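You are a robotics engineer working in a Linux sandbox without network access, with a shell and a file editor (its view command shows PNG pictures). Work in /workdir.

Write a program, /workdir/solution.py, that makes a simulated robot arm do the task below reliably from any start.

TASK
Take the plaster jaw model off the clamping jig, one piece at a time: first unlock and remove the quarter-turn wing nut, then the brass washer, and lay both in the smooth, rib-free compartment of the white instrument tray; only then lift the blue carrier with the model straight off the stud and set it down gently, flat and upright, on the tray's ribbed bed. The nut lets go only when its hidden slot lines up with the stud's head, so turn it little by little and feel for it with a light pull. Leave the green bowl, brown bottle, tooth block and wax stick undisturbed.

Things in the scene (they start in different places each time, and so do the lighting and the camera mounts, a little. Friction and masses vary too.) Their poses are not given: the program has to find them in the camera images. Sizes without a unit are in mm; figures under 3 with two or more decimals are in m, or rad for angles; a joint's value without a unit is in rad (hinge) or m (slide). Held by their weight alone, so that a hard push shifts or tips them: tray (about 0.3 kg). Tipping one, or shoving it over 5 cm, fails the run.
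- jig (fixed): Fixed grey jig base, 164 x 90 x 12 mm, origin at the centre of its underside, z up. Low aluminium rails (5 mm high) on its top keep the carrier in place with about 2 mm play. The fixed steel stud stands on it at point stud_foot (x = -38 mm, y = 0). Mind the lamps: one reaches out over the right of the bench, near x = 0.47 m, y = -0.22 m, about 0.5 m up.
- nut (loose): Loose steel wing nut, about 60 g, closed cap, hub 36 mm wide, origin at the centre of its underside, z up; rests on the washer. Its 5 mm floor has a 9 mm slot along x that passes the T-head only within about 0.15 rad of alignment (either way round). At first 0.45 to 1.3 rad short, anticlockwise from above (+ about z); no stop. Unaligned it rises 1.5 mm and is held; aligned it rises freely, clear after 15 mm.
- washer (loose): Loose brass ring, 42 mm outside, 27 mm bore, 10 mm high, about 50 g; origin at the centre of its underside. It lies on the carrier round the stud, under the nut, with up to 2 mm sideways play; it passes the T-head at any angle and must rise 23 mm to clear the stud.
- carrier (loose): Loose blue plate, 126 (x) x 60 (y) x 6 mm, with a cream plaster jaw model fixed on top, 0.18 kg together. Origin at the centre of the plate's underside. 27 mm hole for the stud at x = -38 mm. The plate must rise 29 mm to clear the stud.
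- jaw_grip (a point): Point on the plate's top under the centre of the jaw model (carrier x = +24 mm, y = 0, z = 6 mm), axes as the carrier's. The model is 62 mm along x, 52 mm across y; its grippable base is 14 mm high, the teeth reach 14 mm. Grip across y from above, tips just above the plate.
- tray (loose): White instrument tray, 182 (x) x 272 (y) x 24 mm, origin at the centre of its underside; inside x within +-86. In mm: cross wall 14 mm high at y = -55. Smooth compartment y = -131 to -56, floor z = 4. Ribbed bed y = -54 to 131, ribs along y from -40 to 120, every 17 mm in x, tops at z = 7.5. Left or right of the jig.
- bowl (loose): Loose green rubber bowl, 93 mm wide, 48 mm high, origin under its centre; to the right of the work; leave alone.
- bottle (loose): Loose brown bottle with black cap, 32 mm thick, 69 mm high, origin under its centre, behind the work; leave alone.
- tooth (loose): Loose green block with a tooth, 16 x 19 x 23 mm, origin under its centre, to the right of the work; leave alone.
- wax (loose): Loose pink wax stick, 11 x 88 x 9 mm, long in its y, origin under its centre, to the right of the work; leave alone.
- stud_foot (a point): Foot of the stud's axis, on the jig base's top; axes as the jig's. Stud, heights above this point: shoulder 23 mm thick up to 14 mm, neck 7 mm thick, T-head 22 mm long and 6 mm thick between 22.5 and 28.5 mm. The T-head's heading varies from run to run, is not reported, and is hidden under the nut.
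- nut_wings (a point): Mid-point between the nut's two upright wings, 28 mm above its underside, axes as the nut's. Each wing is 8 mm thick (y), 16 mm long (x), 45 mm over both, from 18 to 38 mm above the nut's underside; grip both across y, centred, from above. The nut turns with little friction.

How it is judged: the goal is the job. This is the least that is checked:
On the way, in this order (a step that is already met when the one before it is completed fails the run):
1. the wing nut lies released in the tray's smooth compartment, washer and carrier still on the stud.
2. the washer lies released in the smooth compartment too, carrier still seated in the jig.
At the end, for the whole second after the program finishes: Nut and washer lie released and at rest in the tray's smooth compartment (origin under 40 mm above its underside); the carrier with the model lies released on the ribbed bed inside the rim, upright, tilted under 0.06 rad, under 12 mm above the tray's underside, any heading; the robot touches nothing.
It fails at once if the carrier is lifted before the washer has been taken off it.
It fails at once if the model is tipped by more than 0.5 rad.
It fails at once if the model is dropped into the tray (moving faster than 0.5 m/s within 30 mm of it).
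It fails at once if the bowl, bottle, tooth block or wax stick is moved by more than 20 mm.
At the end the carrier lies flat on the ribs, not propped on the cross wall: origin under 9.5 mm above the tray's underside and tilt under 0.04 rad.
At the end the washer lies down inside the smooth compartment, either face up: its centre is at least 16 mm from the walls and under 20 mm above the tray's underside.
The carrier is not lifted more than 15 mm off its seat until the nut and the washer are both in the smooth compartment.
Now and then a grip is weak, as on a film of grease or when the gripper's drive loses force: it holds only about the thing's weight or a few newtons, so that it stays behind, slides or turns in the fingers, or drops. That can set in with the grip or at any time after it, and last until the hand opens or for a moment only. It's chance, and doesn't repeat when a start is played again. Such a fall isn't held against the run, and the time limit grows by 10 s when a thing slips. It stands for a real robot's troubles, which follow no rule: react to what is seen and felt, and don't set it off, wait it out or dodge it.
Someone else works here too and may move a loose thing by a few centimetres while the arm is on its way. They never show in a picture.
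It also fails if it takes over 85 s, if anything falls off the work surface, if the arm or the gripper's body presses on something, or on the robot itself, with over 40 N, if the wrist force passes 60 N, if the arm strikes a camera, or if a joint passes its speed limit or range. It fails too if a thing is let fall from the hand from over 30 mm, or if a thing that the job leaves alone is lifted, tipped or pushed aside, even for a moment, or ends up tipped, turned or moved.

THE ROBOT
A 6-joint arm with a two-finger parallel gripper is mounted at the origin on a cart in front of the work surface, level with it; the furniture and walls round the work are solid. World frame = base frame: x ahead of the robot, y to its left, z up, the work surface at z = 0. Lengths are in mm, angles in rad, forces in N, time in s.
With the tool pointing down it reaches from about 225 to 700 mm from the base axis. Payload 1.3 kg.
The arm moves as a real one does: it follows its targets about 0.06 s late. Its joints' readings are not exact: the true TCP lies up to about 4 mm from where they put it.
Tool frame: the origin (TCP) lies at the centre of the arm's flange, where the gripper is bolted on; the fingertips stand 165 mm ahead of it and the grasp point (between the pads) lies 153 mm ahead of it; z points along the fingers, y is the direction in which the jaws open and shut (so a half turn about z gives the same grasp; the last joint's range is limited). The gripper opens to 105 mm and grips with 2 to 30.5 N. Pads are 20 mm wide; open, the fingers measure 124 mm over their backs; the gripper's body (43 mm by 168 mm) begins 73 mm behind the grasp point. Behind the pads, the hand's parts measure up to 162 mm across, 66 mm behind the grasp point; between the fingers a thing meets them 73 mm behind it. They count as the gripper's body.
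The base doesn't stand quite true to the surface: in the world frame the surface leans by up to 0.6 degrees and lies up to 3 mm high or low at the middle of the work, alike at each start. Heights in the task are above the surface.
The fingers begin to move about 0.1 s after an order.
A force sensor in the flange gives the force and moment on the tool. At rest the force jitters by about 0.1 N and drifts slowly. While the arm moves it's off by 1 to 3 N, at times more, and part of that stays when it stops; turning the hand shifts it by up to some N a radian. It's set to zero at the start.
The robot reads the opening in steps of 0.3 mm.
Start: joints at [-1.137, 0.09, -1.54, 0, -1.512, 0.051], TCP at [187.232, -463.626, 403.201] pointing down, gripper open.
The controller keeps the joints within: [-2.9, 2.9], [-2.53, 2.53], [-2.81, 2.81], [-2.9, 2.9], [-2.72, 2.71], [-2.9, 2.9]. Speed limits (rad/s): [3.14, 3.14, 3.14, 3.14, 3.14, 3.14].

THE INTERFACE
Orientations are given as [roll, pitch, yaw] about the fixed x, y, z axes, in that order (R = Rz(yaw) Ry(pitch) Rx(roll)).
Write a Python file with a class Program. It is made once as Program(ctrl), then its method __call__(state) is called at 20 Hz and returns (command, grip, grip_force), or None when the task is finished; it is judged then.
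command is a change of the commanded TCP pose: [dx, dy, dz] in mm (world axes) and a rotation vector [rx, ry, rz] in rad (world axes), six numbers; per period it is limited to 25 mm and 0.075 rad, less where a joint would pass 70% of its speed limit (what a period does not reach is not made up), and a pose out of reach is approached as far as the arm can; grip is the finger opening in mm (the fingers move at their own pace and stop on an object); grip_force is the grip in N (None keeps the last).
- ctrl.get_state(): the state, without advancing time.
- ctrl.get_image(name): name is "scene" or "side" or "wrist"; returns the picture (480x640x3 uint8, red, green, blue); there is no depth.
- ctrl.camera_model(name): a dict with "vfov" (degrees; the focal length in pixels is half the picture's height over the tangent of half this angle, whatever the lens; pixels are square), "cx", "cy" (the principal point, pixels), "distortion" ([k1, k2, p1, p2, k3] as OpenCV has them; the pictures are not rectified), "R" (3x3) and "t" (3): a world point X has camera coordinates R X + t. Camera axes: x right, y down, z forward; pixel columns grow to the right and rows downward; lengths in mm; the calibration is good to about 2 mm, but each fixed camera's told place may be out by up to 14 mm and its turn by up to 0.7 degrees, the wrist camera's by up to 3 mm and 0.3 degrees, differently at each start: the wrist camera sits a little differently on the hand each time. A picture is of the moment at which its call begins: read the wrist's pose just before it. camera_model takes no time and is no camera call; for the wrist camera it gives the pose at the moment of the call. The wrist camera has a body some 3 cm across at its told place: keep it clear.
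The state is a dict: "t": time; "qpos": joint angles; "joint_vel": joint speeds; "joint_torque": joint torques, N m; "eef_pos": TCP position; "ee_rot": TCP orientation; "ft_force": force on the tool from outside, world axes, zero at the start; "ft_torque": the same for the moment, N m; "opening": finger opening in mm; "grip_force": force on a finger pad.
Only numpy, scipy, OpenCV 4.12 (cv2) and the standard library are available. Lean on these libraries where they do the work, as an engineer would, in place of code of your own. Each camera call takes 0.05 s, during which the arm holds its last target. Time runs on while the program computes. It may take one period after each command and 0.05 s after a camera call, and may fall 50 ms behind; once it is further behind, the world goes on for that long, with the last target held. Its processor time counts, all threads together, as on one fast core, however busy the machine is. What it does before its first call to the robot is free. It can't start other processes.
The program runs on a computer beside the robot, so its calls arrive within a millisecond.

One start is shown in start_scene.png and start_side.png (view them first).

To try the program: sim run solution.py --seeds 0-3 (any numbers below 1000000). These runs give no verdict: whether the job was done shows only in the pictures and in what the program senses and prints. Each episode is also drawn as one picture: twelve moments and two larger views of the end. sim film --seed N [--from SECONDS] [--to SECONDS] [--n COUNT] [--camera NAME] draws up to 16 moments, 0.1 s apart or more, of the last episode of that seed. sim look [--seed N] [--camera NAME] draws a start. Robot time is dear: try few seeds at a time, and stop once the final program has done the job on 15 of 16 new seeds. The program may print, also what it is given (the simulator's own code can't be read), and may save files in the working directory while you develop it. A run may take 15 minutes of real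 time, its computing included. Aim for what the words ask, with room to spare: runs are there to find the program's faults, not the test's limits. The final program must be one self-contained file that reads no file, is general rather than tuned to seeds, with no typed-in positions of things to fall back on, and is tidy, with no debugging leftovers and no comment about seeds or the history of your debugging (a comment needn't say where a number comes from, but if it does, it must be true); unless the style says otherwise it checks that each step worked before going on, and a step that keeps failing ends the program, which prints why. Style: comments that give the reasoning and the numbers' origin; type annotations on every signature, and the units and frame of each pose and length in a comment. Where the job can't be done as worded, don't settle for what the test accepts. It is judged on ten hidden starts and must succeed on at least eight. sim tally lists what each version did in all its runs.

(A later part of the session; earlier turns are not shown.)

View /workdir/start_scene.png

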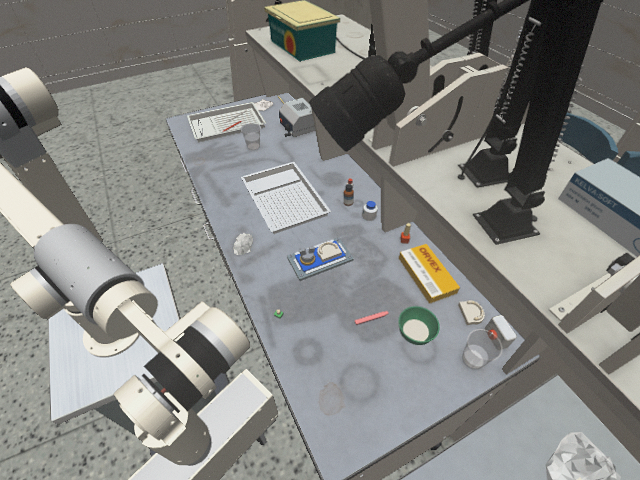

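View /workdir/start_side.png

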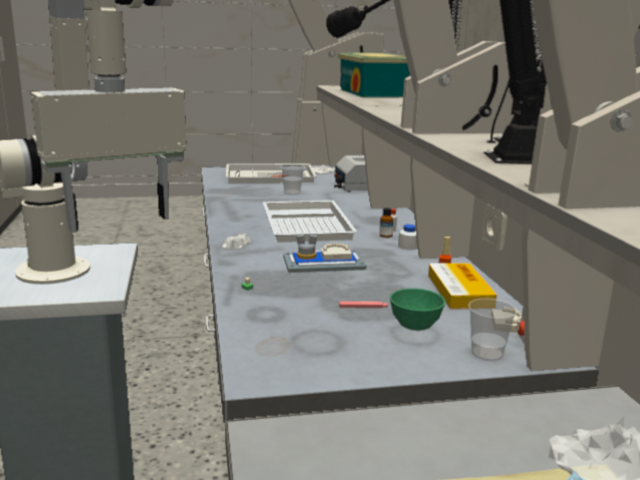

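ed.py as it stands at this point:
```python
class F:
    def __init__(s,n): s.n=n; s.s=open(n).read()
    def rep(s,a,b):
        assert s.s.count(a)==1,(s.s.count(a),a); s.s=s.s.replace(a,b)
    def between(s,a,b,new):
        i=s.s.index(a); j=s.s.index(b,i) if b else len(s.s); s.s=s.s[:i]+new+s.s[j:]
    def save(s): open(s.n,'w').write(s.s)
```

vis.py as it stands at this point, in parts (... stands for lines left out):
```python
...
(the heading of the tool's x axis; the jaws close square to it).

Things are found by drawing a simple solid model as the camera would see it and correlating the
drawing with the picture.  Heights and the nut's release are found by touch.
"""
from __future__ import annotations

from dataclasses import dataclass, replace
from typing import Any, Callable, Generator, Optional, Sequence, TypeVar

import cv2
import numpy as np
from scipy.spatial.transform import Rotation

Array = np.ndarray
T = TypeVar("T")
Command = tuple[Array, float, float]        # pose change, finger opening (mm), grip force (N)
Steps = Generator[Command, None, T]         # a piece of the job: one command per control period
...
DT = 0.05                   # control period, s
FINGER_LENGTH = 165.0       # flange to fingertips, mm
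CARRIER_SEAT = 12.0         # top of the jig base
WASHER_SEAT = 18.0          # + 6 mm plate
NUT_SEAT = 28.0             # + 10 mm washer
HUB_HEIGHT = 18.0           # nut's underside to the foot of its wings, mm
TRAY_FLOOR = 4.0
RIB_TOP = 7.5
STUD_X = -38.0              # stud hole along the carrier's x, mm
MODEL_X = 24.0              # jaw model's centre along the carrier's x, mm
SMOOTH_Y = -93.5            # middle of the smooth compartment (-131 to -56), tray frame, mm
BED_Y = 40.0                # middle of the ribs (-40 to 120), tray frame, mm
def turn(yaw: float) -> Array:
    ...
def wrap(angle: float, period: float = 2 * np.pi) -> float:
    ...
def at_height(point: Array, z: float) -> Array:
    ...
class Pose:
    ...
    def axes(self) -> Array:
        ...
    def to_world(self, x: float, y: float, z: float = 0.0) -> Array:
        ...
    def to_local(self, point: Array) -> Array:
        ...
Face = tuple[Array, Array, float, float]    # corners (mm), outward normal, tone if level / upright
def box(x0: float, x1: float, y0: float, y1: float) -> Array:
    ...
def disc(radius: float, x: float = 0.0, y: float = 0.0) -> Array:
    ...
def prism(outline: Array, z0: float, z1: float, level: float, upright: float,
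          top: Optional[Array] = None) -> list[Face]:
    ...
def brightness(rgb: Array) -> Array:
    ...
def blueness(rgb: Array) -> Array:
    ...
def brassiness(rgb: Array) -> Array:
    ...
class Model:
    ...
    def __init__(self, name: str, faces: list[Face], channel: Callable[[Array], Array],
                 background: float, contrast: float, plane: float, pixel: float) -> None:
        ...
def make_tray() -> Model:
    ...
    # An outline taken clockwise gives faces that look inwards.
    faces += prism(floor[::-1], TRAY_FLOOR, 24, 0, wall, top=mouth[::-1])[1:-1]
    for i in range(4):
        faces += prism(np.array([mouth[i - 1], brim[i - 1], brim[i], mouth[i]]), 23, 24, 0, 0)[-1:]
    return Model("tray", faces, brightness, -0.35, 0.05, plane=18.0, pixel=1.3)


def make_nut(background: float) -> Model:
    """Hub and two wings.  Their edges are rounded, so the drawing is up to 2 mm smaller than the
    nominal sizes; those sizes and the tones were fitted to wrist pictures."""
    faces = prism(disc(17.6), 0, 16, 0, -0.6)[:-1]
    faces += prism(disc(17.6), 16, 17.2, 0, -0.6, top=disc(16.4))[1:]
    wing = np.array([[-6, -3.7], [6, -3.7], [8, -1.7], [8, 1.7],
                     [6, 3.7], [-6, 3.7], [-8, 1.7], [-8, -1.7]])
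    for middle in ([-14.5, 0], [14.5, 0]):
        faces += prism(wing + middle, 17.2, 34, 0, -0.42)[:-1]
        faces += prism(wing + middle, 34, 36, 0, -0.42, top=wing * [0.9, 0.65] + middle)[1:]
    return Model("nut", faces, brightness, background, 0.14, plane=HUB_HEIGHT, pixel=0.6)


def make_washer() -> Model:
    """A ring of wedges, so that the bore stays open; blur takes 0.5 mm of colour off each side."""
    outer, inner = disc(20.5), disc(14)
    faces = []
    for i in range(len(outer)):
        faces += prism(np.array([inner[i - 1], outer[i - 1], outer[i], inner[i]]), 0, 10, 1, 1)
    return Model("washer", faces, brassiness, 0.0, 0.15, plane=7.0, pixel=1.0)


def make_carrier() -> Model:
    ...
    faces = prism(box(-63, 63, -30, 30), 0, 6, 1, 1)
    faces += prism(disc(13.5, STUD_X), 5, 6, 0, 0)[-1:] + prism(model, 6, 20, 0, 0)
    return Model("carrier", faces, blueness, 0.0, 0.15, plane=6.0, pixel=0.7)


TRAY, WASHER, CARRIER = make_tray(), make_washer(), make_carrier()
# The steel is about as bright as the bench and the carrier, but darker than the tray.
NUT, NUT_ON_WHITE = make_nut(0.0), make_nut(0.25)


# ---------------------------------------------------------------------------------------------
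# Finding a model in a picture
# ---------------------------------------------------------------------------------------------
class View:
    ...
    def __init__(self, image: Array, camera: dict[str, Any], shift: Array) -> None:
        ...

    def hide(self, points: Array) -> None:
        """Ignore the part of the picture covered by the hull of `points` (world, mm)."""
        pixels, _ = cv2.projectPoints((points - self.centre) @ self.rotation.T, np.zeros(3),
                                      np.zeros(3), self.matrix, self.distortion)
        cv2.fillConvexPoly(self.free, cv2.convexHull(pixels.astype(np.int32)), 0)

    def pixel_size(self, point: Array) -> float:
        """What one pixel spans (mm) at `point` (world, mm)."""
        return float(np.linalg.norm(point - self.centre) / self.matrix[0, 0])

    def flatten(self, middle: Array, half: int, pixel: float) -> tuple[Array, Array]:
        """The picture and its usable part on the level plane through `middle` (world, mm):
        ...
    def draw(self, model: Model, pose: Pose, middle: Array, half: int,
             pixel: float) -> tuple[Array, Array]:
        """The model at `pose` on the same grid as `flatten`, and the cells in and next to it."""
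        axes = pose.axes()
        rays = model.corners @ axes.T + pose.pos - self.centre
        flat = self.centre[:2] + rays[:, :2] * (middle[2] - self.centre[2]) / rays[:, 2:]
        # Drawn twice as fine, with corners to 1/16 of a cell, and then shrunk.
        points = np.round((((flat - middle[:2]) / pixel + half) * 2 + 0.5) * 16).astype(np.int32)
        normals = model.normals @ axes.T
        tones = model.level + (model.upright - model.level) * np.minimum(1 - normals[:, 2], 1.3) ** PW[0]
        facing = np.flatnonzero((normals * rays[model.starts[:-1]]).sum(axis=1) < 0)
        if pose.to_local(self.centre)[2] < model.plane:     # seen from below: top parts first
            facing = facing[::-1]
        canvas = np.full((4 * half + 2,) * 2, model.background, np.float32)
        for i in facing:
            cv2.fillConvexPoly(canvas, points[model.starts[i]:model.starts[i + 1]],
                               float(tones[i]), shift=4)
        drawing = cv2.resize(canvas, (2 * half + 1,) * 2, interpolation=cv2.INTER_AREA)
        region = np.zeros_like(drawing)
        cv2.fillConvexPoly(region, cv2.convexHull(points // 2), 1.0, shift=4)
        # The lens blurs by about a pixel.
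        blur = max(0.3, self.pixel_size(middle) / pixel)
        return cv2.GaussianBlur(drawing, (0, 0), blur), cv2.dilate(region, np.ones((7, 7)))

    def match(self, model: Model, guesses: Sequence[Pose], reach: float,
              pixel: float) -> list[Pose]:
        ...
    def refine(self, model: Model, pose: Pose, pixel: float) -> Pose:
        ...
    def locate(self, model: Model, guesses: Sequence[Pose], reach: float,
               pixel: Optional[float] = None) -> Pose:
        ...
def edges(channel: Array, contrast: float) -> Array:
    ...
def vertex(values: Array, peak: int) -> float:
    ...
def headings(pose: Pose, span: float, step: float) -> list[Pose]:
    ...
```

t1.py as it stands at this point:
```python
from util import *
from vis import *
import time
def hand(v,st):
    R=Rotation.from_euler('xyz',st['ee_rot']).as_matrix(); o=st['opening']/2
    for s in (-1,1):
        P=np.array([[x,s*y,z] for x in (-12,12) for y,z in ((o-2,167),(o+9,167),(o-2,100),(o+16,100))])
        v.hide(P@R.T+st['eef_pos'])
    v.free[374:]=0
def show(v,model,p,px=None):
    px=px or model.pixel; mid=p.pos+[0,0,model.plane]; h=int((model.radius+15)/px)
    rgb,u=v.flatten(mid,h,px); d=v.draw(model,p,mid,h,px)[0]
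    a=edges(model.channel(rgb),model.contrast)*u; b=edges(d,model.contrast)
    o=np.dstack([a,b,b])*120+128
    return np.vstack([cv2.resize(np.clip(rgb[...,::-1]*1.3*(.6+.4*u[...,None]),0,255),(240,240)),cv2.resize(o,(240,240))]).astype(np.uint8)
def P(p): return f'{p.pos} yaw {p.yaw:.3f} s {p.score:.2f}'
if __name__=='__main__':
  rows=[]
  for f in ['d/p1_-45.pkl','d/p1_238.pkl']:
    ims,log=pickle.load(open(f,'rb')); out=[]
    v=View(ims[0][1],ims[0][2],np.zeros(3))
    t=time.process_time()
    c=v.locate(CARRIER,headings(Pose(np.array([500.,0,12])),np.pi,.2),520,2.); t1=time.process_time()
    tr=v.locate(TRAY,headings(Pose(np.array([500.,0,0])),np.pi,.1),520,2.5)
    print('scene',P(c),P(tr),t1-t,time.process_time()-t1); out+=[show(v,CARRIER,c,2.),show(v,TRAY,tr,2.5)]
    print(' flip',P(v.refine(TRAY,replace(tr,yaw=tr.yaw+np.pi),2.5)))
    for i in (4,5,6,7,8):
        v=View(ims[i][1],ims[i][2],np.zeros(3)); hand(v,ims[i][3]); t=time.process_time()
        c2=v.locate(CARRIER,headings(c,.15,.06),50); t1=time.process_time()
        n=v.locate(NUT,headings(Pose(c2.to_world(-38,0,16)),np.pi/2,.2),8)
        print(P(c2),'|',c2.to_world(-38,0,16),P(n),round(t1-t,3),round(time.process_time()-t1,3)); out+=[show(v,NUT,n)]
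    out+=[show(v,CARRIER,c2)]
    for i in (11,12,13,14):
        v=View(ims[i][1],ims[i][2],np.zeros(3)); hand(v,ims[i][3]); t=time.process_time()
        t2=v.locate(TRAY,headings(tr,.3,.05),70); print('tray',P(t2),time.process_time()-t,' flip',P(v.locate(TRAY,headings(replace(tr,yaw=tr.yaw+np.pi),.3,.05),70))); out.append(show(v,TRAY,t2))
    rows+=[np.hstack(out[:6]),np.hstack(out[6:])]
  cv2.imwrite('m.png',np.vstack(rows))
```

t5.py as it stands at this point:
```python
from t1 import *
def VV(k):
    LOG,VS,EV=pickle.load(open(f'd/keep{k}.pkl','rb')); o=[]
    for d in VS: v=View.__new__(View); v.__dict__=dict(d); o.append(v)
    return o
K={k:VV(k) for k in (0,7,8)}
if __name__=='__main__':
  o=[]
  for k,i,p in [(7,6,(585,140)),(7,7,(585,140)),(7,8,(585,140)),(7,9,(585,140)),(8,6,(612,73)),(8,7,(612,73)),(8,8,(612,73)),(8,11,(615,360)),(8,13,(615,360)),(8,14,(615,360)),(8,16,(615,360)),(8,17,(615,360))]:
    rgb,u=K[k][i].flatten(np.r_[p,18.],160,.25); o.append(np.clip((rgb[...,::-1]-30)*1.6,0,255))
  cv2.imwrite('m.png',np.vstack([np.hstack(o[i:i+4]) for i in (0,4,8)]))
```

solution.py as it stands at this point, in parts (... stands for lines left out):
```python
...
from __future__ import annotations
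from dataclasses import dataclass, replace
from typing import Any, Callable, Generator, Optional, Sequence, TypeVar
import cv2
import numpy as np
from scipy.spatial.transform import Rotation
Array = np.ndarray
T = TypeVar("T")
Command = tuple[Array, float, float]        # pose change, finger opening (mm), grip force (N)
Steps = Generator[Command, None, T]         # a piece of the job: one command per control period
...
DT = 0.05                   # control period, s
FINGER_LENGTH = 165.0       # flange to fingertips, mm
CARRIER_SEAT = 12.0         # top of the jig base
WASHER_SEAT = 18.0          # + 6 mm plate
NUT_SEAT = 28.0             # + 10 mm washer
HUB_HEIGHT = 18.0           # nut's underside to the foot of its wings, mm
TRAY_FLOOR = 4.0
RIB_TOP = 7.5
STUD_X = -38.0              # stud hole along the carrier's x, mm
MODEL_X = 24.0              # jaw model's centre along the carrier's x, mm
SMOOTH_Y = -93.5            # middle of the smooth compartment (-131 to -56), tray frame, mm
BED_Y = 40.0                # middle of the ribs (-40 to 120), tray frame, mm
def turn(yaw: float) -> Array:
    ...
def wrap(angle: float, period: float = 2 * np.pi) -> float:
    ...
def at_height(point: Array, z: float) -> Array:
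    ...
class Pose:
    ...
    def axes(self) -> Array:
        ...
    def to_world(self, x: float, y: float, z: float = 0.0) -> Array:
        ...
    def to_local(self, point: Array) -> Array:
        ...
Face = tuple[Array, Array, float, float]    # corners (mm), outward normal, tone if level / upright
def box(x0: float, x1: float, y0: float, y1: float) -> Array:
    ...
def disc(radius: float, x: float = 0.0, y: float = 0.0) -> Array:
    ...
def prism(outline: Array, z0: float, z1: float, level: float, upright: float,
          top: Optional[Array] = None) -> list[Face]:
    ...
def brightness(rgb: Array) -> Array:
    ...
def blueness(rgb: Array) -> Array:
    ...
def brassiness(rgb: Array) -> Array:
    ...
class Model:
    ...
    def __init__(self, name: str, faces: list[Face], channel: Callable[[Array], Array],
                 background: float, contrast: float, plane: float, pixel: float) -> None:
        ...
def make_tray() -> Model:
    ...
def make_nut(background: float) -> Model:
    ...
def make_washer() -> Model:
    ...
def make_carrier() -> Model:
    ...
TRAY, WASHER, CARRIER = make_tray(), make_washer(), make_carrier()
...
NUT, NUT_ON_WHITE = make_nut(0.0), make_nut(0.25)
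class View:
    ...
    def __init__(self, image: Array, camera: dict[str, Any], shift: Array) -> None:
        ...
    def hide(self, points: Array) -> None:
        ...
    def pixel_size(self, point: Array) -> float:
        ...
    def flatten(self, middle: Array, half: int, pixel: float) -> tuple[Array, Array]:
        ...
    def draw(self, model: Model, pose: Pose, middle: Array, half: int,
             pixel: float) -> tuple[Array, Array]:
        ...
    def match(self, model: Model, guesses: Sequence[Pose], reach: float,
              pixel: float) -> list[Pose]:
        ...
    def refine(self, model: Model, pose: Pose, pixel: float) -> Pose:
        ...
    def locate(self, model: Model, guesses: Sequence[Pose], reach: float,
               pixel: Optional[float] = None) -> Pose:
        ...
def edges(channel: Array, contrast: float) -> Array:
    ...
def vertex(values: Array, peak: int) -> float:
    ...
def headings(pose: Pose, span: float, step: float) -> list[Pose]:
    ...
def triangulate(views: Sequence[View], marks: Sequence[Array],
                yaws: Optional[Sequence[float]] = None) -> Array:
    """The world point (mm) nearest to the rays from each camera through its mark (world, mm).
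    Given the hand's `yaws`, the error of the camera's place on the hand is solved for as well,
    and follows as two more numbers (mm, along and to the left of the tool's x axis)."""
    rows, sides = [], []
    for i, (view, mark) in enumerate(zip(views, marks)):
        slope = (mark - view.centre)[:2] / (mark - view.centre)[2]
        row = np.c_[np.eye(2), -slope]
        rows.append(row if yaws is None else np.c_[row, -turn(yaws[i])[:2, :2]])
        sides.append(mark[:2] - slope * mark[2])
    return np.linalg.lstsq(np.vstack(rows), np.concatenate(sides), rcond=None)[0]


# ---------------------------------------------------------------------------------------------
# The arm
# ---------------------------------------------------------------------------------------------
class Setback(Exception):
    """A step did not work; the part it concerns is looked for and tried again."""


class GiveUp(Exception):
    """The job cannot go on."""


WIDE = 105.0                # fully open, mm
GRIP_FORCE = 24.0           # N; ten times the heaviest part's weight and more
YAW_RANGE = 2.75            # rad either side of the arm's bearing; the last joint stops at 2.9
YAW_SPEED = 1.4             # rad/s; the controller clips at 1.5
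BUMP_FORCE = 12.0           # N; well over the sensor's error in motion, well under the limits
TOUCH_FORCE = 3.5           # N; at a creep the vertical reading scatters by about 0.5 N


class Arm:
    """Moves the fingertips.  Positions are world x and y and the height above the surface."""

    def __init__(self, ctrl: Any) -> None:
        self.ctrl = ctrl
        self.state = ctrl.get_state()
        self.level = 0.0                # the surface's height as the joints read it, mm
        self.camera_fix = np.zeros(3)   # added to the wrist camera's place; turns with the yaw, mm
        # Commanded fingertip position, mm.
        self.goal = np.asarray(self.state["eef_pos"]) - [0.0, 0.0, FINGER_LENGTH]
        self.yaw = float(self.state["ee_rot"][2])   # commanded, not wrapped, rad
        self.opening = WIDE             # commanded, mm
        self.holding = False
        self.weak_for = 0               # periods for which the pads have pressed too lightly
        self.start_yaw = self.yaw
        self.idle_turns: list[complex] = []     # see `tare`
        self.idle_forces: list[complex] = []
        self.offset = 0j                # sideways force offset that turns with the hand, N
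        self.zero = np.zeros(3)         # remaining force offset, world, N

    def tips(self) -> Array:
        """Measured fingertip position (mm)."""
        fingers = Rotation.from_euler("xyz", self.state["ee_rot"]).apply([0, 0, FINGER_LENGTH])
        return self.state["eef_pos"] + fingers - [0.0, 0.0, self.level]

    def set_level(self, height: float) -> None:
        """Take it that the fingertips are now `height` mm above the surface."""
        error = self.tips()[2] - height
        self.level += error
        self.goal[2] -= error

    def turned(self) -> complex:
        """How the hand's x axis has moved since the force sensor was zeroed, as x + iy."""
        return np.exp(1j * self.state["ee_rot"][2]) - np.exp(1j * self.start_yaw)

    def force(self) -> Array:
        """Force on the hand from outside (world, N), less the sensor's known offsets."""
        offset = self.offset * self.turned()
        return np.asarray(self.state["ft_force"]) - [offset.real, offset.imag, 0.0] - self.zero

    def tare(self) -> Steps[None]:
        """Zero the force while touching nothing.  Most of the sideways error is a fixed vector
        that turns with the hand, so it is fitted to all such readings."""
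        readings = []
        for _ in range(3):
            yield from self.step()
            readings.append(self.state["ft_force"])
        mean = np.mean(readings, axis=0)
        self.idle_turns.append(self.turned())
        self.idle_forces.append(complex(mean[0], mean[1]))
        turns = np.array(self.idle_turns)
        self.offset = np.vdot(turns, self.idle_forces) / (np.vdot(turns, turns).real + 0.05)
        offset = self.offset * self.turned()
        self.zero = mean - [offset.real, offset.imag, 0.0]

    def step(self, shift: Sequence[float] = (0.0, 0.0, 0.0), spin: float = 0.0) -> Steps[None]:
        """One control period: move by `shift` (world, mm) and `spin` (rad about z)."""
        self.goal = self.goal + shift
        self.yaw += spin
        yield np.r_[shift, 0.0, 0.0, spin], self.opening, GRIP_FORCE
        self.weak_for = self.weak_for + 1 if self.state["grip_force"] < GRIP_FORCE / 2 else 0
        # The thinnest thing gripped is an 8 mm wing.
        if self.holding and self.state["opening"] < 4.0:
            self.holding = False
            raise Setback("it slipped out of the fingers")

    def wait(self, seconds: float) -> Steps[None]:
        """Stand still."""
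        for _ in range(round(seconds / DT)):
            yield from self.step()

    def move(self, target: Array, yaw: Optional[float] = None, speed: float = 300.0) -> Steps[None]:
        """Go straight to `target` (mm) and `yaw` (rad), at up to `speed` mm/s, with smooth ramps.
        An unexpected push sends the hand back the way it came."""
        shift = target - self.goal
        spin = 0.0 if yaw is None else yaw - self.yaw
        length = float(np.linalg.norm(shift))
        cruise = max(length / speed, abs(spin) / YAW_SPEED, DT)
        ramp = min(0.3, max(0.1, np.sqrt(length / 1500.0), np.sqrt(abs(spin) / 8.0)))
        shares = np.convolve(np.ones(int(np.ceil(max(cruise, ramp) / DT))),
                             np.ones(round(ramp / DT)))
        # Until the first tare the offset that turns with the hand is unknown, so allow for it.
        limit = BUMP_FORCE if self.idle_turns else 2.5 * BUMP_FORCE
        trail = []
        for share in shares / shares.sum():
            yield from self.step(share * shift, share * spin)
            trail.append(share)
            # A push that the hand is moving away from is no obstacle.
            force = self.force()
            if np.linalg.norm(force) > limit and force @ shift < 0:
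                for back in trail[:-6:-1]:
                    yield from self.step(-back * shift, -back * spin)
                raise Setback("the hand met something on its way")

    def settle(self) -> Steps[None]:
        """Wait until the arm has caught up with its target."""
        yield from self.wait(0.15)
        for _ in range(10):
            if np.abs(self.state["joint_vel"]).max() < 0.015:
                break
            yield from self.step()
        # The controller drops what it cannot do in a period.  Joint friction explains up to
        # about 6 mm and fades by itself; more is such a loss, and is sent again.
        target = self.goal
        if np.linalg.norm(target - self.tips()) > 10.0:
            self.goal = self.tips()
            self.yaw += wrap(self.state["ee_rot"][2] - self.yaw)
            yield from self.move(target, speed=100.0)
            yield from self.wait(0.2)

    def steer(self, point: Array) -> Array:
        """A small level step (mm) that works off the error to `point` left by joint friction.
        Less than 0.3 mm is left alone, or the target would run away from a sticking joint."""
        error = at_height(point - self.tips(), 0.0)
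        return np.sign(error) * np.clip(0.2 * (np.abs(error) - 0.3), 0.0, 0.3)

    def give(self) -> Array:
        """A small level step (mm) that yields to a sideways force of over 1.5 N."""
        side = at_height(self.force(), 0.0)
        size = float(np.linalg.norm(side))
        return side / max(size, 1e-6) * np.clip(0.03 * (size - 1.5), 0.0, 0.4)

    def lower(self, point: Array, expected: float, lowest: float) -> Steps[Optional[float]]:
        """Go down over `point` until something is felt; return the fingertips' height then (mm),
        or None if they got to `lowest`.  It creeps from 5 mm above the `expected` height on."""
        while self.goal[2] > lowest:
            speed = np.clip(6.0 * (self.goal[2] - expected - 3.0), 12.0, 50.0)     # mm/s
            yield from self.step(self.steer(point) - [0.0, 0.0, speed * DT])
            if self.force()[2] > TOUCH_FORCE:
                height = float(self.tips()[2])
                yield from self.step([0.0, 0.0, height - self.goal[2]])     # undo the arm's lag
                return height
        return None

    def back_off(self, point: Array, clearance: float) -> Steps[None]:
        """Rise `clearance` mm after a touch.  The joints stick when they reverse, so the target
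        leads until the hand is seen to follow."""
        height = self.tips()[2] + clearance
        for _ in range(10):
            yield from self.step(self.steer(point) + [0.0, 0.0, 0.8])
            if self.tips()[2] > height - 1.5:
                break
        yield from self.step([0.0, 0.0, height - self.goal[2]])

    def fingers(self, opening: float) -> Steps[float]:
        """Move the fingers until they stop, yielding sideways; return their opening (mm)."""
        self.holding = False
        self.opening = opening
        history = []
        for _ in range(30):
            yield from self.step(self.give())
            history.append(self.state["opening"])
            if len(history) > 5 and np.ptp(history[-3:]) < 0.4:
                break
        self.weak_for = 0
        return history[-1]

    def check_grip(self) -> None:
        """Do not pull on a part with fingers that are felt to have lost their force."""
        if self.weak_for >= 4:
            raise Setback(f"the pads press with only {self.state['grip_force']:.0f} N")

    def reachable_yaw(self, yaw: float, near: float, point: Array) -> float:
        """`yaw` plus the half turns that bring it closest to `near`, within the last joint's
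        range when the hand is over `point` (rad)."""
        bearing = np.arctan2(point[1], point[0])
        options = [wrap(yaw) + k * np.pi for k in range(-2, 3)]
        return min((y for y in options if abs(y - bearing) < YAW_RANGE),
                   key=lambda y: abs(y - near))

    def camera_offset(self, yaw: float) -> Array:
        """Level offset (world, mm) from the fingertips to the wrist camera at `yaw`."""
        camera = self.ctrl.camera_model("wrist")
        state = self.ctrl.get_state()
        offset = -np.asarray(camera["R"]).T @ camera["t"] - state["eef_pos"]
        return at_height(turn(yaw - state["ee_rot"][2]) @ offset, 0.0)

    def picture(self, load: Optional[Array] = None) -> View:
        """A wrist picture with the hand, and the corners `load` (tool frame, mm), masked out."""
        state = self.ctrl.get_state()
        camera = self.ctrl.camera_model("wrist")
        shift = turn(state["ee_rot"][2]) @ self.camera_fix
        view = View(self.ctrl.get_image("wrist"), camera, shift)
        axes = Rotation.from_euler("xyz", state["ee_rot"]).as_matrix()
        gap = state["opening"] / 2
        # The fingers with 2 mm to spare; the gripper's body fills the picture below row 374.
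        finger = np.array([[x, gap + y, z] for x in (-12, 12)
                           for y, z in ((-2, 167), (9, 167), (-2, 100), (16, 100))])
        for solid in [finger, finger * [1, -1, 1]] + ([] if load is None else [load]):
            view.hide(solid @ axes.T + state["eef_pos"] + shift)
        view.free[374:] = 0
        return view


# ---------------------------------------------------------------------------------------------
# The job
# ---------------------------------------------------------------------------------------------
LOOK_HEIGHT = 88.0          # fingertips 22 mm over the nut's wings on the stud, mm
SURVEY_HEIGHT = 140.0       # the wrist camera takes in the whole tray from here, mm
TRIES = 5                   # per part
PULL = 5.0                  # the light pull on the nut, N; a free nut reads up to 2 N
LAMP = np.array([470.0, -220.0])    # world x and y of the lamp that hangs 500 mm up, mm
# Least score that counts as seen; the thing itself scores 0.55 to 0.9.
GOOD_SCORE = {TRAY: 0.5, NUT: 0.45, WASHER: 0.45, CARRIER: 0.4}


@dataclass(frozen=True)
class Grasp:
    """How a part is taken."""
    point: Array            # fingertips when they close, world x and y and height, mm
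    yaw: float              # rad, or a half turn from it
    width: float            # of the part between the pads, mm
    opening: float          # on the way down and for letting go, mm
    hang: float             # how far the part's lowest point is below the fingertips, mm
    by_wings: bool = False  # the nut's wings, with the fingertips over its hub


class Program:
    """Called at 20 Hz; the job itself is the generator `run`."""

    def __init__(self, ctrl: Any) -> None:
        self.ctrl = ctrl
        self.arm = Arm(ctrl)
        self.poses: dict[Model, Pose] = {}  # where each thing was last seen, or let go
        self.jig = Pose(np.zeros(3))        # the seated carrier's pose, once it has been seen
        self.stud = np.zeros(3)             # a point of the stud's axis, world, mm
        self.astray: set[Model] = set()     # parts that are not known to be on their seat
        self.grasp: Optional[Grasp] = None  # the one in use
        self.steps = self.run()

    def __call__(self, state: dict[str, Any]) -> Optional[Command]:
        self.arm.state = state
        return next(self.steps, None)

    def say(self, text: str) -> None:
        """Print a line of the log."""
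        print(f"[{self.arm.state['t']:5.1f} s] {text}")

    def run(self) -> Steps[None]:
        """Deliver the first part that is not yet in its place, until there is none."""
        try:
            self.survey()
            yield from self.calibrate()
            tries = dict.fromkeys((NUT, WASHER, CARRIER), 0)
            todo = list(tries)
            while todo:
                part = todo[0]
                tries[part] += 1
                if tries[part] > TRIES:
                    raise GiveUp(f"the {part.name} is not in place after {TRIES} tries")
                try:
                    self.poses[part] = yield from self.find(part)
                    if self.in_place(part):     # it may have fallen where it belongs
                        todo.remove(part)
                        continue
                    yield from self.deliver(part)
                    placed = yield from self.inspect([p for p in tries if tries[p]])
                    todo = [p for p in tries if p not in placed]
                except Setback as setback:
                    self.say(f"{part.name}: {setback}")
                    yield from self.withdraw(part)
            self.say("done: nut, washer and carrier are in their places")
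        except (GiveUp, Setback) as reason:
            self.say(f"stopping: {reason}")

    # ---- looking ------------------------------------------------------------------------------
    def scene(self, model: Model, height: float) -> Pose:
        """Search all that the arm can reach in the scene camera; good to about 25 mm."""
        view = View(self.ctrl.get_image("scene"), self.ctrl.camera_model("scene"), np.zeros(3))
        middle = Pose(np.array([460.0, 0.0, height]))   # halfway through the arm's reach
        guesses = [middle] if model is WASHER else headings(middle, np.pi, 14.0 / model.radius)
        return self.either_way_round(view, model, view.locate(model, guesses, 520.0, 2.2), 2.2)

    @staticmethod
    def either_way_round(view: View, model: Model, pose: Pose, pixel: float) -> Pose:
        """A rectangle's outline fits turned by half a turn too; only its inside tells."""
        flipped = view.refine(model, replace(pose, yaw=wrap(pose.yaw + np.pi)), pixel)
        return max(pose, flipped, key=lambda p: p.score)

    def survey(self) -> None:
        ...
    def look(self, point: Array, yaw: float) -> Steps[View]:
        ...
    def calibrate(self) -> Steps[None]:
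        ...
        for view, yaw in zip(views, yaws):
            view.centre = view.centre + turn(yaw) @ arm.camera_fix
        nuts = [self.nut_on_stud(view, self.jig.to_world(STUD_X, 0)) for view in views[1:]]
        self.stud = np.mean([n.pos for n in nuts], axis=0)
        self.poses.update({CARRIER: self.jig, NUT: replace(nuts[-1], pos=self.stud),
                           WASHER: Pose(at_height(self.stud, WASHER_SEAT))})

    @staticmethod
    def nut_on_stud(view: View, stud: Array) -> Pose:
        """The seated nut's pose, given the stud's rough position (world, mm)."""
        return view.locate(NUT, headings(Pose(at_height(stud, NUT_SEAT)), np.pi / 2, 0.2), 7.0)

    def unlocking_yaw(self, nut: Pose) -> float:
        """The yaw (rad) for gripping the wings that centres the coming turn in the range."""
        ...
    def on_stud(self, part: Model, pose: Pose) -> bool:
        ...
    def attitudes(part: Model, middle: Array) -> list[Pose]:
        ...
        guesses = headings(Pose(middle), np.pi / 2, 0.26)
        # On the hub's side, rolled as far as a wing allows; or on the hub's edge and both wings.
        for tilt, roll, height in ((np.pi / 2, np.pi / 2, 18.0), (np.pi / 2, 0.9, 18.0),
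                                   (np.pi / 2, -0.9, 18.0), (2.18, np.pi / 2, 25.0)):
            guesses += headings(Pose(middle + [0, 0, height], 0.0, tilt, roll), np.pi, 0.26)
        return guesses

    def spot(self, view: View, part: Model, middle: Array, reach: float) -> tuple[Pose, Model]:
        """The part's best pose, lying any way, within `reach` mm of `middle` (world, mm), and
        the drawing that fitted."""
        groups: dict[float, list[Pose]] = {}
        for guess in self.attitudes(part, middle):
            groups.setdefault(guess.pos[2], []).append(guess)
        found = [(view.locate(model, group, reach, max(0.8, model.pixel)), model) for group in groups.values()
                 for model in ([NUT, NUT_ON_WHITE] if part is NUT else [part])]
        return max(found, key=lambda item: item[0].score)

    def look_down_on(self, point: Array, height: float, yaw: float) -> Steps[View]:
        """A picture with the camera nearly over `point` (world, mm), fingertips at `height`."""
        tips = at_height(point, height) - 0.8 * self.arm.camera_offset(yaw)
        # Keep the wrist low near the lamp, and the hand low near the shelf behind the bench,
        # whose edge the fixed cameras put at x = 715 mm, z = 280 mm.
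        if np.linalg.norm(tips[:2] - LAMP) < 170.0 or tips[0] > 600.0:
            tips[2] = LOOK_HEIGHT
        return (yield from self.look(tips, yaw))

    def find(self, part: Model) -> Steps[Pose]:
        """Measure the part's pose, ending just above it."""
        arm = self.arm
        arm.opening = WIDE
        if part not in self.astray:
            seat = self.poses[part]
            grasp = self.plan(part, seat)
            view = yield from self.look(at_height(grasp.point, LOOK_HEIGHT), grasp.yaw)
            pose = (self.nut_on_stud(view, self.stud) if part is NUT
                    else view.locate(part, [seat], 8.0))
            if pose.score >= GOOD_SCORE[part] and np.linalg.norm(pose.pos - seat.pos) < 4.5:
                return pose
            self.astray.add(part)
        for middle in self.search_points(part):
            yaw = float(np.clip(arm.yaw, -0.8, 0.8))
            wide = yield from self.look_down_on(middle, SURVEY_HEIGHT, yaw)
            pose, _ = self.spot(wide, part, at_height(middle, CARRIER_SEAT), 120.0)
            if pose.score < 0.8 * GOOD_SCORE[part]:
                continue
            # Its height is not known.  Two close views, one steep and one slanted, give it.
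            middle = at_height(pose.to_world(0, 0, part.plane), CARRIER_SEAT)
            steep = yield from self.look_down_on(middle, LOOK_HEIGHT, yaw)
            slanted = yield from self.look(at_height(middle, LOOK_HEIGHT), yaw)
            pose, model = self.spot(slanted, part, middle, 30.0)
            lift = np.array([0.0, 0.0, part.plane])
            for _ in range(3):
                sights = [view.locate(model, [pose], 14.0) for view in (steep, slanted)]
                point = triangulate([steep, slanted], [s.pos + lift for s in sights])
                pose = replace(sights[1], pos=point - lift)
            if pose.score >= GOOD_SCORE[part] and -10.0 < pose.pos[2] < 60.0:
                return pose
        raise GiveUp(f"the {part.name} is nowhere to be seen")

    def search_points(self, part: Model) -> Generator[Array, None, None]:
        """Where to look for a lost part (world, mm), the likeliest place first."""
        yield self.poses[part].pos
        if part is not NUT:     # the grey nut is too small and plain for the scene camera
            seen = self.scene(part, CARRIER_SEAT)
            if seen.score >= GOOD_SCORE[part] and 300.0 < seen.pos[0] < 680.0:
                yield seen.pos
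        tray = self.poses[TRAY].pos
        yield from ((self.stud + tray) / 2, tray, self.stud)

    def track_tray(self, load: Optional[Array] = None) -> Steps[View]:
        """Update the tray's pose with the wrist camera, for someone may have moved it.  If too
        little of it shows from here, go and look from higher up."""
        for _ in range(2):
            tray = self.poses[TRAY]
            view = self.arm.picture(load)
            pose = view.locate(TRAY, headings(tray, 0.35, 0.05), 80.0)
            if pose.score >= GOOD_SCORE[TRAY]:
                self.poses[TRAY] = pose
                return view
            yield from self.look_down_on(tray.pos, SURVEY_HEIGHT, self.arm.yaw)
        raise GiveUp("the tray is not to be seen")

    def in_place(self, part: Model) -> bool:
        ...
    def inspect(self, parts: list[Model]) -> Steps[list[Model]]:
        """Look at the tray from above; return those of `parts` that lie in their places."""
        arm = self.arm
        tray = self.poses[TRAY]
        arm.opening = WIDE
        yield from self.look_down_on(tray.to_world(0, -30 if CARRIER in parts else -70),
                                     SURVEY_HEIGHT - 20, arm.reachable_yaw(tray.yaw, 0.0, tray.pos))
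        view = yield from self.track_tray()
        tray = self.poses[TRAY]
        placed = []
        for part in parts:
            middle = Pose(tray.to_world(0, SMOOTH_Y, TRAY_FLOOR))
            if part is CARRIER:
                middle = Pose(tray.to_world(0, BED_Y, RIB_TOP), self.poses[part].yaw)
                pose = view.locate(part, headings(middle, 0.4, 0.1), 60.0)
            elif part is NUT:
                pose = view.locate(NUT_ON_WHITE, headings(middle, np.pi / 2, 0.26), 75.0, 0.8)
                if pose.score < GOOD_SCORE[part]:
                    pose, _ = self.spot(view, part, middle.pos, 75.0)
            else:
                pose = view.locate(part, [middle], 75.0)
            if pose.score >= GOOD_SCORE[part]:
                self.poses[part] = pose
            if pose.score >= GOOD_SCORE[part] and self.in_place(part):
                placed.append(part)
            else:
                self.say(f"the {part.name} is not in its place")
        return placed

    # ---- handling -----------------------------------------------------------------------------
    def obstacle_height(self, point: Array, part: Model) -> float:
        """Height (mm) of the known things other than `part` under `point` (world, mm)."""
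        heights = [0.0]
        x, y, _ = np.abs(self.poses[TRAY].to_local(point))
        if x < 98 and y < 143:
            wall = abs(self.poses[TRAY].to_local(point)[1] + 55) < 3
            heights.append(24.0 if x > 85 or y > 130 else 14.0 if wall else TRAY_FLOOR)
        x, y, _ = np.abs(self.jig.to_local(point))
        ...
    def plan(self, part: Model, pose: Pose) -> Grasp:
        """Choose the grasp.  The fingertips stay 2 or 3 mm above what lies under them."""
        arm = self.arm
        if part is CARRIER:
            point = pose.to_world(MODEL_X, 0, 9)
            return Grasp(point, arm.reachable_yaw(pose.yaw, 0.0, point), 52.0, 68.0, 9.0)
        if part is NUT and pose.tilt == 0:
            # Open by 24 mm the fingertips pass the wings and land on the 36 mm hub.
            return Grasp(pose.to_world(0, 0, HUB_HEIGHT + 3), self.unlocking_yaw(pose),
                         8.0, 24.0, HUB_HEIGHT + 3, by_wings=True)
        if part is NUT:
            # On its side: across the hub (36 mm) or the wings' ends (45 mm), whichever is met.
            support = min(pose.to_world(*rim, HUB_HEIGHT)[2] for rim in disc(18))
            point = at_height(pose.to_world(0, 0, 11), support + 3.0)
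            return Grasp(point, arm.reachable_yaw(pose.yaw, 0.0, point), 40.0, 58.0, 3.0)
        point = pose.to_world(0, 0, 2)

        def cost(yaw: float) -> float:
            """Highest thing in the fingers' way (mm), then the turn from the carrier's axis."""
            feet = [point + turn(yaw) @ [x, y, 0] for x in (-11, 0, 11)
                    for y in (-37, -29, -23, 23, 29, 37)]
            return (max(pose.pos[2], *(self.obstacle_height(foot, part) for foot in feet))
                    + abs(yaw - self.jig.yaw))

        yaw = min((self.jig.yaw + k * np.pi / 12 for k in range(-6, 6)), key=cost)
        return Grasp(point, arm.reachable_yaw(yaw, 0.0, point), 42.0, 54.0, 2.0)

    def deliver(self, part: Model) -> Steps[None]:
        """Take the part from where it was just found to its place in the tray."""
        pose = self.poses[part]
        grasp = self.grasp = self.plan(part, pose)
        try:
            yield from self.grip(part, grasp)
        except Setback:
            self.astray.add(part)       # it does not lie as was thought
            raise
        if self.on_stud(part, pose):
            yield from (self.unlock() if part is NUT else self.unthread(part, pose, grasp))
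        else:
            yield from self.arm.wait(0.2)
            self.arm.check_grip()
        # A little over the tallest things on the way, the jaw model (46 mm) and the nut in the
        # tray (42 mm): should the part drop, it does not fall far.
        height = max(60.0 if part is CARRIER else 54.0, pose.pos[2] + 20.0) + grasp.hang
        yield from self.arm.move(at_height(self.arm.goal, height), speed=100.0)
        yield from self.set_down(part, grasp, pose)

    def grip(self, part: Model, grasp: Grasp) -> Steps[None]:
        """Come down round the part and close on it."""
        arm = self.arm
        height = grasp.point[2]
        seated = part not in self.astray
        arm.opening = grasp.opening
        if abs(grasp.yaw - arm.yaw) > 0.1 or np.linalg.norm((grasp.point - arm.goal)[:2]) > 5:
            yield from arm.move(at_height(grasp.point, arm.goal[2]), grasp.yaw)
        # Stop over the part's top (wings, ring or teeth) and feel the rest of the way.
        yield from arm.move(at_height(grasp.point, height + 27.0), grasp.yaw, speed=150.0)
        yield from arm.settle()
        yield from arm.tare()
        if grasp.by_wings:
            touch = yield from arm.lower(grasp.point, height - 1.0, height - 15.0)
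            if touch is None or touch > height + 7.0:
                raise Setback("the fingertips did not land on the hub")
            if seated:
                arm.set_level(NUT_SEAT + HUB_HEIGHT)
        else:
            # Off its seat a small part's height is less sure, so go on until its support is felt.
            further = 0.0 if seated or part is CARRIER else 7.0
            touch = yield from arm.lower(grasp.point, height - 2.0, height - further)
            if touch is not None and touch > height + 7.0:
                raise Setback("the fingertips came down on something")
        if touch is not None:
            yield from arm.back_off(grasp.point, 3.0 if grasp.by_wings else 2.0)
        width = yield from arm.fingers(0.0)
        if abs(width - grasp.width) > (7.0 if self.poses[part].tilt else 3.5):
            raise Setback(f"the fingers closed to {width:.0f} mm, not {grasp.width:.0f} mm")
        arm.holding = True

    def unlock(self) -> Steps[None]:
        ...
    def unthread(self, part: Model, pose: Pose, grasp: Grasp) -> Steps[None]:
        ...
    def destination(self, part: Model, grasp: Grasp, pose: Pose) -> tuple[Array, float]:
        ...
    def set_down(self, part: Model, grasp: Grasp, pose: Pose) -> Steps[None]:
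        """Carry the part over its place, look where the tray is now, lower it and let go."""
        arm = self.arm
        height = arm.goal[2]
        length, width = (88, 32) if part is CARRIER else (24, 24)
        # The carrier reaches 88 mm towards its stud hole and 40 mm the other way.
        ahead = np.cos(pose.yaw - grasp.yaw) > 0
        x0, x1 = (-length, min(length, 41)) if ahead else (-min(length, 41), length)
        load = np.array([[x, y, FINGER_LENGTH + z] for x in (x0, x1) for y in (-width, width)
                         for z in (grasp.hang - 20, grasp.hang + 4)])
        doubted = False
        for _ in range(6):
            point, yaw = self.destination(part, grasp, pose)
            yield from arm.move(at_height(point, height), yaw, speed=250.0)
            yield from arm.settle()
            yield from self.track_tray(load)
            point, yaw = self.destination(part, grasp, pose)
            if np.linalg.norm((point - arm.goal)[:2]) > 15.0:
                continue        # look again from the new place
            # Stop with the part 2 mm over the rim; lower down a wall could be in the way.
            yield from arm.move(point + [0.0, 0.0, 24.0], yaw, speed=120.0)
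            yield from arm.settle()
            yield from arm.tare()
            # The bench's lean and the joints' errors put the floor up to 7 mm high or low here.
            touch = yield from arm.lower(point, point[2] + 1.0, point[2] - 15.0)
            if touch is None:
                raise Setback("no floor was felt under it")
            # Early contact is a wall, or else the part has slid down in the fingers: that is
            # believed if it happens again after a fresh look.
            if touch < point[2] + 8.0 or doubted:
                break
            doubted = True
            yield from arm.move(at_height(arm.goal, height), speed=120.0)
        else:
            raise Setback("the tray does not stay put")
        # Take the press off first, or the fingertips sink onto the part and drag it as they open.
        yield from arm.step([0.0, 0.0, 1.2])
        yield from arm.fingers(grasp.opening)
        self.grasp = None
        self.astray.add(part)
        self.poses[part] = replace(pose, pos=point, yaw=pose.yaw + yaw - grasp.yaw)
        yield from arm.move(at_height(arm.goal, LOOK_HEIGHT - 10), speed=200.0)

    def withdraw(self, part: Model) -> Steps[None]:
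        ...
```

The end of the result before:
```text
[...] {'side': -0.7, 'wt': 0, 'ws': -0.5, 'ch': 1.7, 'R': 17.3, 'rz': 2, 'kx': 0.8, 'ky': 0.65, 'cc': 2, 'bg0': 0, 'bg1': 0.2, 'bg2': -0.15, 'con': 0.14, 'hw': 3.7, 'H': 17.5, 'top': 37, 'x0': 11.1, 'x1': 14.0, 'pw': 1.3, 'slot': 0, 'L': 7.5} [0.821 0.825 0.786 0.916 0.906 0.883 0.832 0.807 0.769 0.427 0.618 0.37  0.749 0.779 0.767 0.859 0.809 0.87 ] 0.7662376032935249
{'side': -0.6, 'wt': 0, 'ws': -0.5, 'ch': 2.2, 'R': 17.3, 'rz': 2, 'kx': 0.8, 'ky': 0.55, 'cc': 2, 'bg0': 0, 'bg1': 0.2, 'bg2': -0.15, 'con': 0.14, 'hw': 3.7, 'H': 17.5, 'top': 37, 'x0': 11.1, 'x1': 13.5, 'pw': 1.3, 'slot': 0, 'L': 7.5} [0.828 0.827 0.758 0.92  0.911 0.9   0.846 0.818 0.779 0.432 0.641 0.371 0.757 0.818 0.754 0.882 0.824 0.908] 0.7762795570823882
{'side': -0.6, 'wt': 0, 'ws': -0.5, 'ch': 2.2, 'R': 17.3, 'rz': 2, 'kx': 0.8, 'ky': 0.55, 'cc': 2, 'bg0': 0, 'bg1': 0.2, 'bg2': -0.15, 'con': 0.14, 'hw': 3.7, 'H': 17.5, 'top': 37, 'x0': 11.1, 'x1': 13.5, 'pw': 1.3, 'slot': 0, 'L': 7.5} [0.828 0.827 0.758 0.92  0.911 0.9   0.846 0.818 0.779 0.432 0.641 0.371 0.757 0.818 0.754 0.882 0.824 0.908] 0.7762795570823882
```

```bash
cd /workdir; python3 - <<'E'
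from ed import F
f=F('vis.py')
f.rep("PW=[1.]\n","")
f.rep("        tones = model.level + (model.upright - model.level) * np.minimum(1 - normals[:, 2], 1.3) ** PW[0]","""        steepness = np.minimum(1 - normals[:, 2], 1.3) ** 1.3      # fitted to wrist pictures
        tones = model.level + (model.upright - model.level) * steepness""")
f.between("def make_nut","def make_washer",'''def make_nut(background: float) -> Model:
    """Hub, slot and two wings.  The pictures show rounded edges and wings that lean outwards;
    the sizes and tones here were fitted to them, so they differ a little from the nominal."""
    hub = prism(disc(17.3), 0, 15.3, 0, -0.6)
    slot = prism(box(-13, 13, -4.5, 4.5), 0, 1, 0, 0)[:1]
    faces = hub[:1] + slot + hub[1:-1] + prism(disc(17.3), 15.3, 17.5, 0, -0.6, disc(15.1))[1:]
    wing = np.array([[-5.5, -3.7], [5.5, -3.7], [7.5, -1.7], [7.5, 1.7],
                     [5.5, 3.7], [-5.5, 3.7], [-7.5, 1.7], [-7.5, -1.7]])
    for side in (-1, 1):
        foot, head = [11.1 * side, 0], [13.5 * side, 0]
        faces += prism(wing + foot, 17.5, 35, 0, -0.5, wing + head)[:-1]
        faces += prism(wing + head, 35, 37, 0, -0.5, wing * [0.8, 0.55] + head)[1:]
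    return Model("nut", faces, brightness, background, 0.14, plane=HUB_HEIGHT, pixel=0.6)


''')
f.rep("make_nut(0.0), make_nut(0.25)","make_nut(-0.05), make_nut(0.2)")
f.rep("from dataclasses import","import copy\nfrom dataclasses import")
f.between("    def hide(","    def pixel_size",'''    def without(self, solids: Sequence[Array]) -> View:
        """This view with the hulls of `solids` (each a set of world points, mm) masked out."""
        view = copy.copy(self)
        view.free = self.free.copy()
        for points in solids:
            seen = (points - self.centre) @ self.rotation.T
            # Points far outside the picture would fold back through the lens's polynomial, so
            # the distortion (a few pixels at the border) is left out here.
            pixels = (seen / np.maximum(seen[:, 2:], 1.0)) @ self.matrix[:2].T
            cv2.fillConvexPoly(view.free, cv2.convexHull(pixels.astype(np.int32)), 0)
        return view

''')
f.save()
f=F('ctl.py')
f.between("        for solid in [finger","\n\n# ----",'''        solids = [finger, finger * [1, -1, 1]] + ([] if load is None else [load])
        view.free[374:] = 0
        return view.without([solid @ axes.T + state["eef_pos"] + shift for solid in solids])
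''')
f.between("    @staticmethod\n    def attitudes","    def look_down_on",'''    def spot(self, view: View, part: Model, middle: Array,
             reach: float) -> list[tuple[Pose, Model]]:
        """Candidates for a part that lies any way on a support within `reach` mm of `middle`
        (world, mm): the pose and the drawing that fitted, best first."""
        if part is WASHER:
            return [(view.locate(part, [Pose(middle)], reach), part)]
        if part is CARRIER:
            pose = view.locate(part, headings(Pose(middle), np.pi, 0.1), reach, 1.0)
            return [(self.either_way_round(view, part, pose, 1.0), part)]
        # A toppled nut rests on the hub's side, rolled as far as a wing allows, or on the hub's
        # edge and both wings.  Its straight edges are easily taken for the tray's or the jig's.
        on_side = [pose for roll in (np.pi / 2, 0.9, -0.9) for pose in
                   headings(Pose(middle + [0, 0, 18], 0.0, np.pi / 2, roll), np.pi, 0.26)]
        on_wings = headings(Pose(middle + [0, 0, 24], 0.0, 2.05, np.pi / 2), np.pi, 0.26)
        tray = self.poses[TRAY]
        blocks = [(self.jig, box(-84, 84, -47, 47), 18), (tray, box(-86, 86, -57, -53), 14)]
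        for side in (-1, 1):
            blocks += [(tray, box(85, 99, -144, 144) * side, 24),
                       (tray, box(-99, 99, 130, 144) * side, 24)]
        plain = view.without([np.array([pose.to_world(*c, z) for c in outline for z in (3, top)])
                              for pose, outline, top in blocks])
        searches = ((view, headings(Pose(middle), np.pi / 2, 0.26)),
                    (plain, on_side), (plain, on_wings))
        found = [(where.locate(model, guesses, reach, 0.9), model)
                 for where, guesses in searches for model in (NUT, NUT_ON_WHITE)]
        return sorted(found, key=lambda item: -item[0].score)

    @staticmethod
    def in_depth(views: Sequence[View], model: Model, pose: Pose) -> Pose:
        """`pose` with the height at which the views agree, and their mean score."""
        lift = np.array([0.0, 0.0, model.plane])
        for _ in range(3):
            sights = [view.locate(model, [pose], 12.0, max(model.pixel, 0.8)) for view in views]
            pose = replace(max(sights, key=lambda s: s.score),
                           pos=triangulate(views, [s.pos + lift for s in sights]) - lift,
                           score=float(np.mean([s.score for s in sights])))
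            if not -12.0 < pose.pos[2] < 55.0:      # nothing here could hold it at that height
                return replace(pose, score=0.0)
        return pose

''')
f.between("            pose, _ = self.spot(wide","        raise GiveUp(f\"the {part.name} is nowhere",'''            pose = self.spot(wide, part, at_height(middle, TRAY_FLOOR), 120.0)[0][0]
            if pose.score < 0.8 * GOOD_SCORE[part]:
                continue
            # Its height is not known.  Two close views, one steep and one slanted, give it.
            middle = at_height(pose.to_world(0, 0, part.plane), TRAY_FLOOR)
            steep = yield from self.look_down_on(middle, LOOK_HEIGHT + 10, yaw)
            slanted = yield from self.look(at_height(middle, LOOK_HEIGHT), yaw)
            candidates = [c for view in (steep, slanted)
                          for c in self.spot(view, part, middle, 25.0)[:2]]
            pose = max((self.in_depth([steep, slanted], model, guess)
                        for guess, model in candidates), key=lambda p: p.score)
            if pose.score >= GOOD_SCORE[part]:
                return pose
''')
f.rep('''            wide = yield from self.look_down_on(middle, SURVEY_HEIGHT, yaw)
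''','''            wide = yield from self.look_down_on(middle, SURVEY_HEIGHT, yaw)
            tray = self.tray_in(wide)
            if tray.score >= GOOD_SCORE[TRAY]:
                self.poses[TRAY] = tray
''')
f.rep('''    def track_tray(''','''    def tray_in(self, view: View) -> Pose:
        """The tray's pose, allowing for the scene camera's error and a shove of some cm."""
        return view.locate(TRAY, headings(self.poses[TRAY], 0.35, 0.05), 80.0)

    def track_tray(''')
f.rep('''            tray = self.poses[TRAY]
            view = self.arm.picture(load)
            pose = view.locate(TRAY, headings(tray, 0.35, 0.05), 80.0)
''','''            view = self.arm.picture(load)
            pose = self.tray_in(view)
''')
f.rep("yield from self.look_down_on(tray.pos, SURVEY_HEIGHT, self.arm.yaw)","yield from self.look_down_on(self.poses[TRAY].pos, SURVEY_HEIGHT, self.arm.yaw)")
f.rep('''                if pose.score < GOOD_SCORE[part]:
                    pose, _ = self.spot(view, part, middle.pos, 75.0)''','''                if pose.score < 0.65:       # upright on white it scores 0.8 or so
                    pose = self.spot(view, part, middle.pos, 75.0)[0][0]''')
f.between("        if part is NUT:\n            # On its side","    def deliver",'''        if part is NUT:
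            # Toppled: across the hub, or from its underside to the wings if that is blocked.
            support = min(pose.to_world(*rim, HUB_HEIGHT)[2] for rim in disc(18))
            options = [Grasp(at_height(pose.to_world(0, 0, z), support + 3.0), pose.yaw + spin,
                             38.0, 56.0, 3.0) for z, spin in ((10, 0.0), (19, np.pi / 2))]
        else:
            # Square to the carrier if possible, which keeps the fingers away from the jaw model.
            options = [Grasp(pose.to_world(0, 0, 2), self.jig.yaw + k * np.pi / 12, 42.0, 54.0, 2.0)
                       for k in sorted(range(-6, 6), key=abs)]

        def blockage(grasp: Grasp) -> float:
            """How far (mm) the highest thing in the fingers' way stands above their tips."""
            sweep = np.linspace(grasp.width / 2 + 2, grasp.opening / 2 + 11, 4)
            feet = [grasp.point + turn(grasp.yaw) @ [x, y, 0]
                    for x in (-12, 0, 12) for y in np.r_[sweep, -sweep]]
            return max(0.0, *(self.obstacle_height(foot, part) - grasp.point[2] for foot in feet))

        # The first of the least blocked; heights within the camera's error count as equal.
        least = min(map(blockage, options))
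        grasp = next(option for option in options if blockage(option) < least + 4.0)
        return replace(grasp, yaw=arm.reachable_yaw(grasp.yaw, 0.0, grasp.point))

''')
f.rep("(7.0 if self.poses[part].tilt else 3.5)","(9.0 if self.poses[part].tilt else 3.5)")
f.rep("yaw, speed=250.0)","yaw, speed=200.0)")
f.save()
f=F('t1.py'); f.rep("v.hide(P@R.T+st['eef_pos'])","v.free=v.without([P@R.T+st['eef_pos']]).free"); f.save()
E
cat > t7.py <<'E'
from t5 import *
exec(open('ctl.py').read())
for k,tr,jig,idx in [(7,Pose(np.array([546.,-25,0]),-3.08),Pose(np.array([540.,270,12]),0),range(6,14)),(8,Pose(np.array([573.,265,0]),3.127),Pose(np.array([540.,-25,12]),0),(6,7,8,11,12,13,14,16,20,21,22))]:
    LOG,VS,EV=pickle.load(open(f'd/keep{k}.pkl','rb')); e=[e for e in EV if e[2]=='carrier'][3]
    p=Program.__new__(Program); p.poses={TRAY:tr}; p.jig=Pose(e[3],e[4])
    for i in idx:
        v=K[k][i]; t=p.tray_in(v)
        if t.score>.5: p.poses[TRAY]=t
        t0=time.process_time(); c=p.spot(v,NUT,at_height(v.centre,4.),120.); print(k,i,round(t.score,2),round(time.process_time()-t0,2),[ (q.to_world(0,0,18)[:2].round().tolist(),round(q.tilt,1),round(q.score,2)) for q,m in c[:3]])
E
python3 t7.py
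```

```text
7 6 0.86 0.44 [([600.0, 128.0], 1.6, 0.6), ([634.0, 95.0], 0.0, 0.42), ([589.0, 131.0], 0.0, 0.39)]
7 7 0.84 0.45 [([599.0, 148.0], 1.6, 0.42), ([599.0, 131.0], 2.0, 0.37), ([599.0, 132.0], 2.0, 0.34)]
7 8 0.87 0.43 [([629.0, -1.0], 1.6, 0.36), ([512.0, -35.0], 1.6, 0.35), ([465.0, 17.0], 0.0, 0.3)]
7 9 0.85 0.42 [([503.0, 101.0], 0.0, 0.37), ([591.0, 137.0], 0.0, 0.32), ([630.0, 0.0], 1.6, 0.31)]
7 10 0.88 0.5 [([602.0, 134.0], 2.0, 0.35), ([598.0, 150.0], 1.6, 0.35), ([603.0, 147.0], 0.0, 0.35)]
7 11 0.41 0.49 [([505.0, 277.0], 0.0, 0.29), ([595.0, 128.0], 1.6, 0.25), ([610.0, 139.0], 2.0, 0.24)]
7 12 0.59 0.46 [([603.0, 129.0], 1.6, 0.67), ([603.0, 130.0], 1.6, 0.57), ([598.0, 130.0], 2.0, 0.53)]
7 13 0.66 0.47 [([601.0, 130.0], 1.6, 0.7), ([601.0, 130.0], 1.6, 0.64), ([598.0, 129.0], 2.0, 0.48)]
8 6 0.84 0.43 [([620.0, 79.0], 2.0, 0.75), ([620.0, 80.0], 2.0, 0.59), ([614.0, 74.0], 0.0, 0.51)]
8 7 0.56 0.46 [([622.0, 78.0], 2.0, 0.76), ([626.0, 80.0], 1.6, 0.47), ([604.0, 70.0], 2.0, 0.46)]
8 8 0.73 0.43 [([621.0, 78.0], 2.0, 0.74), ([621.0, 79.0], 2.0, 0.56), ([614.0, 75.0], 0.0, 0.37)]
8 11 0.88 0.41 [([615.0, 352.0], 2.0, 0.9), ([616.0, 352.0], 2.0, 0.82), ([616.0, 353.0], 1.6, 0.59)]
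8 12 0.85 0.49 [([615.0, 353.0], 2.0, 0.74), ([618.0, 359.0], 0.0, 0.59), ([612.0, 354.0], 1.6, 0.46)]
8 13 0.81 0.5 [([618.0, 352.0], 2.0, 0.86), ([617.0, 352.0], 2.0, 0.78), ([618.0, 354.0], 1.6, 0.5)]
8 14 0.85 0.41 [([616.0, 352.0], 2.0, 0.88), ([616.0, 352.0], 2.0, 0.81), ([617.0, 354.0], 1.6, 0.57)]
8 16 0.84 0.45 [([614.0, 350.0], 2.0, 0.91), ([614.0, 346.0], 1.6, 0.54), ([615.0, 371.0], 1.6, 0.47)]
8 20 0.86 0.45 [([619.0, 349.0], 2.0, 0.89), ([619.0, 349.0], 2.0, 0.82), ([618.0, 350.0], 1.6, 0.6)]
8 21 0.83 0.45 [([622.0, 357.0], 0.0, 0.52), ([614.0, 351.0], 1.6, 0.48), ([535.0, 357.0], 2.0, 0.35)]
8 22 0.83 0.44 [([621.0, 357.0], 0.0, 0.46), ([618.0, 354.0], 1.6, 0.42), ([493.0, 386.0], 0.0, 0.39)]
```

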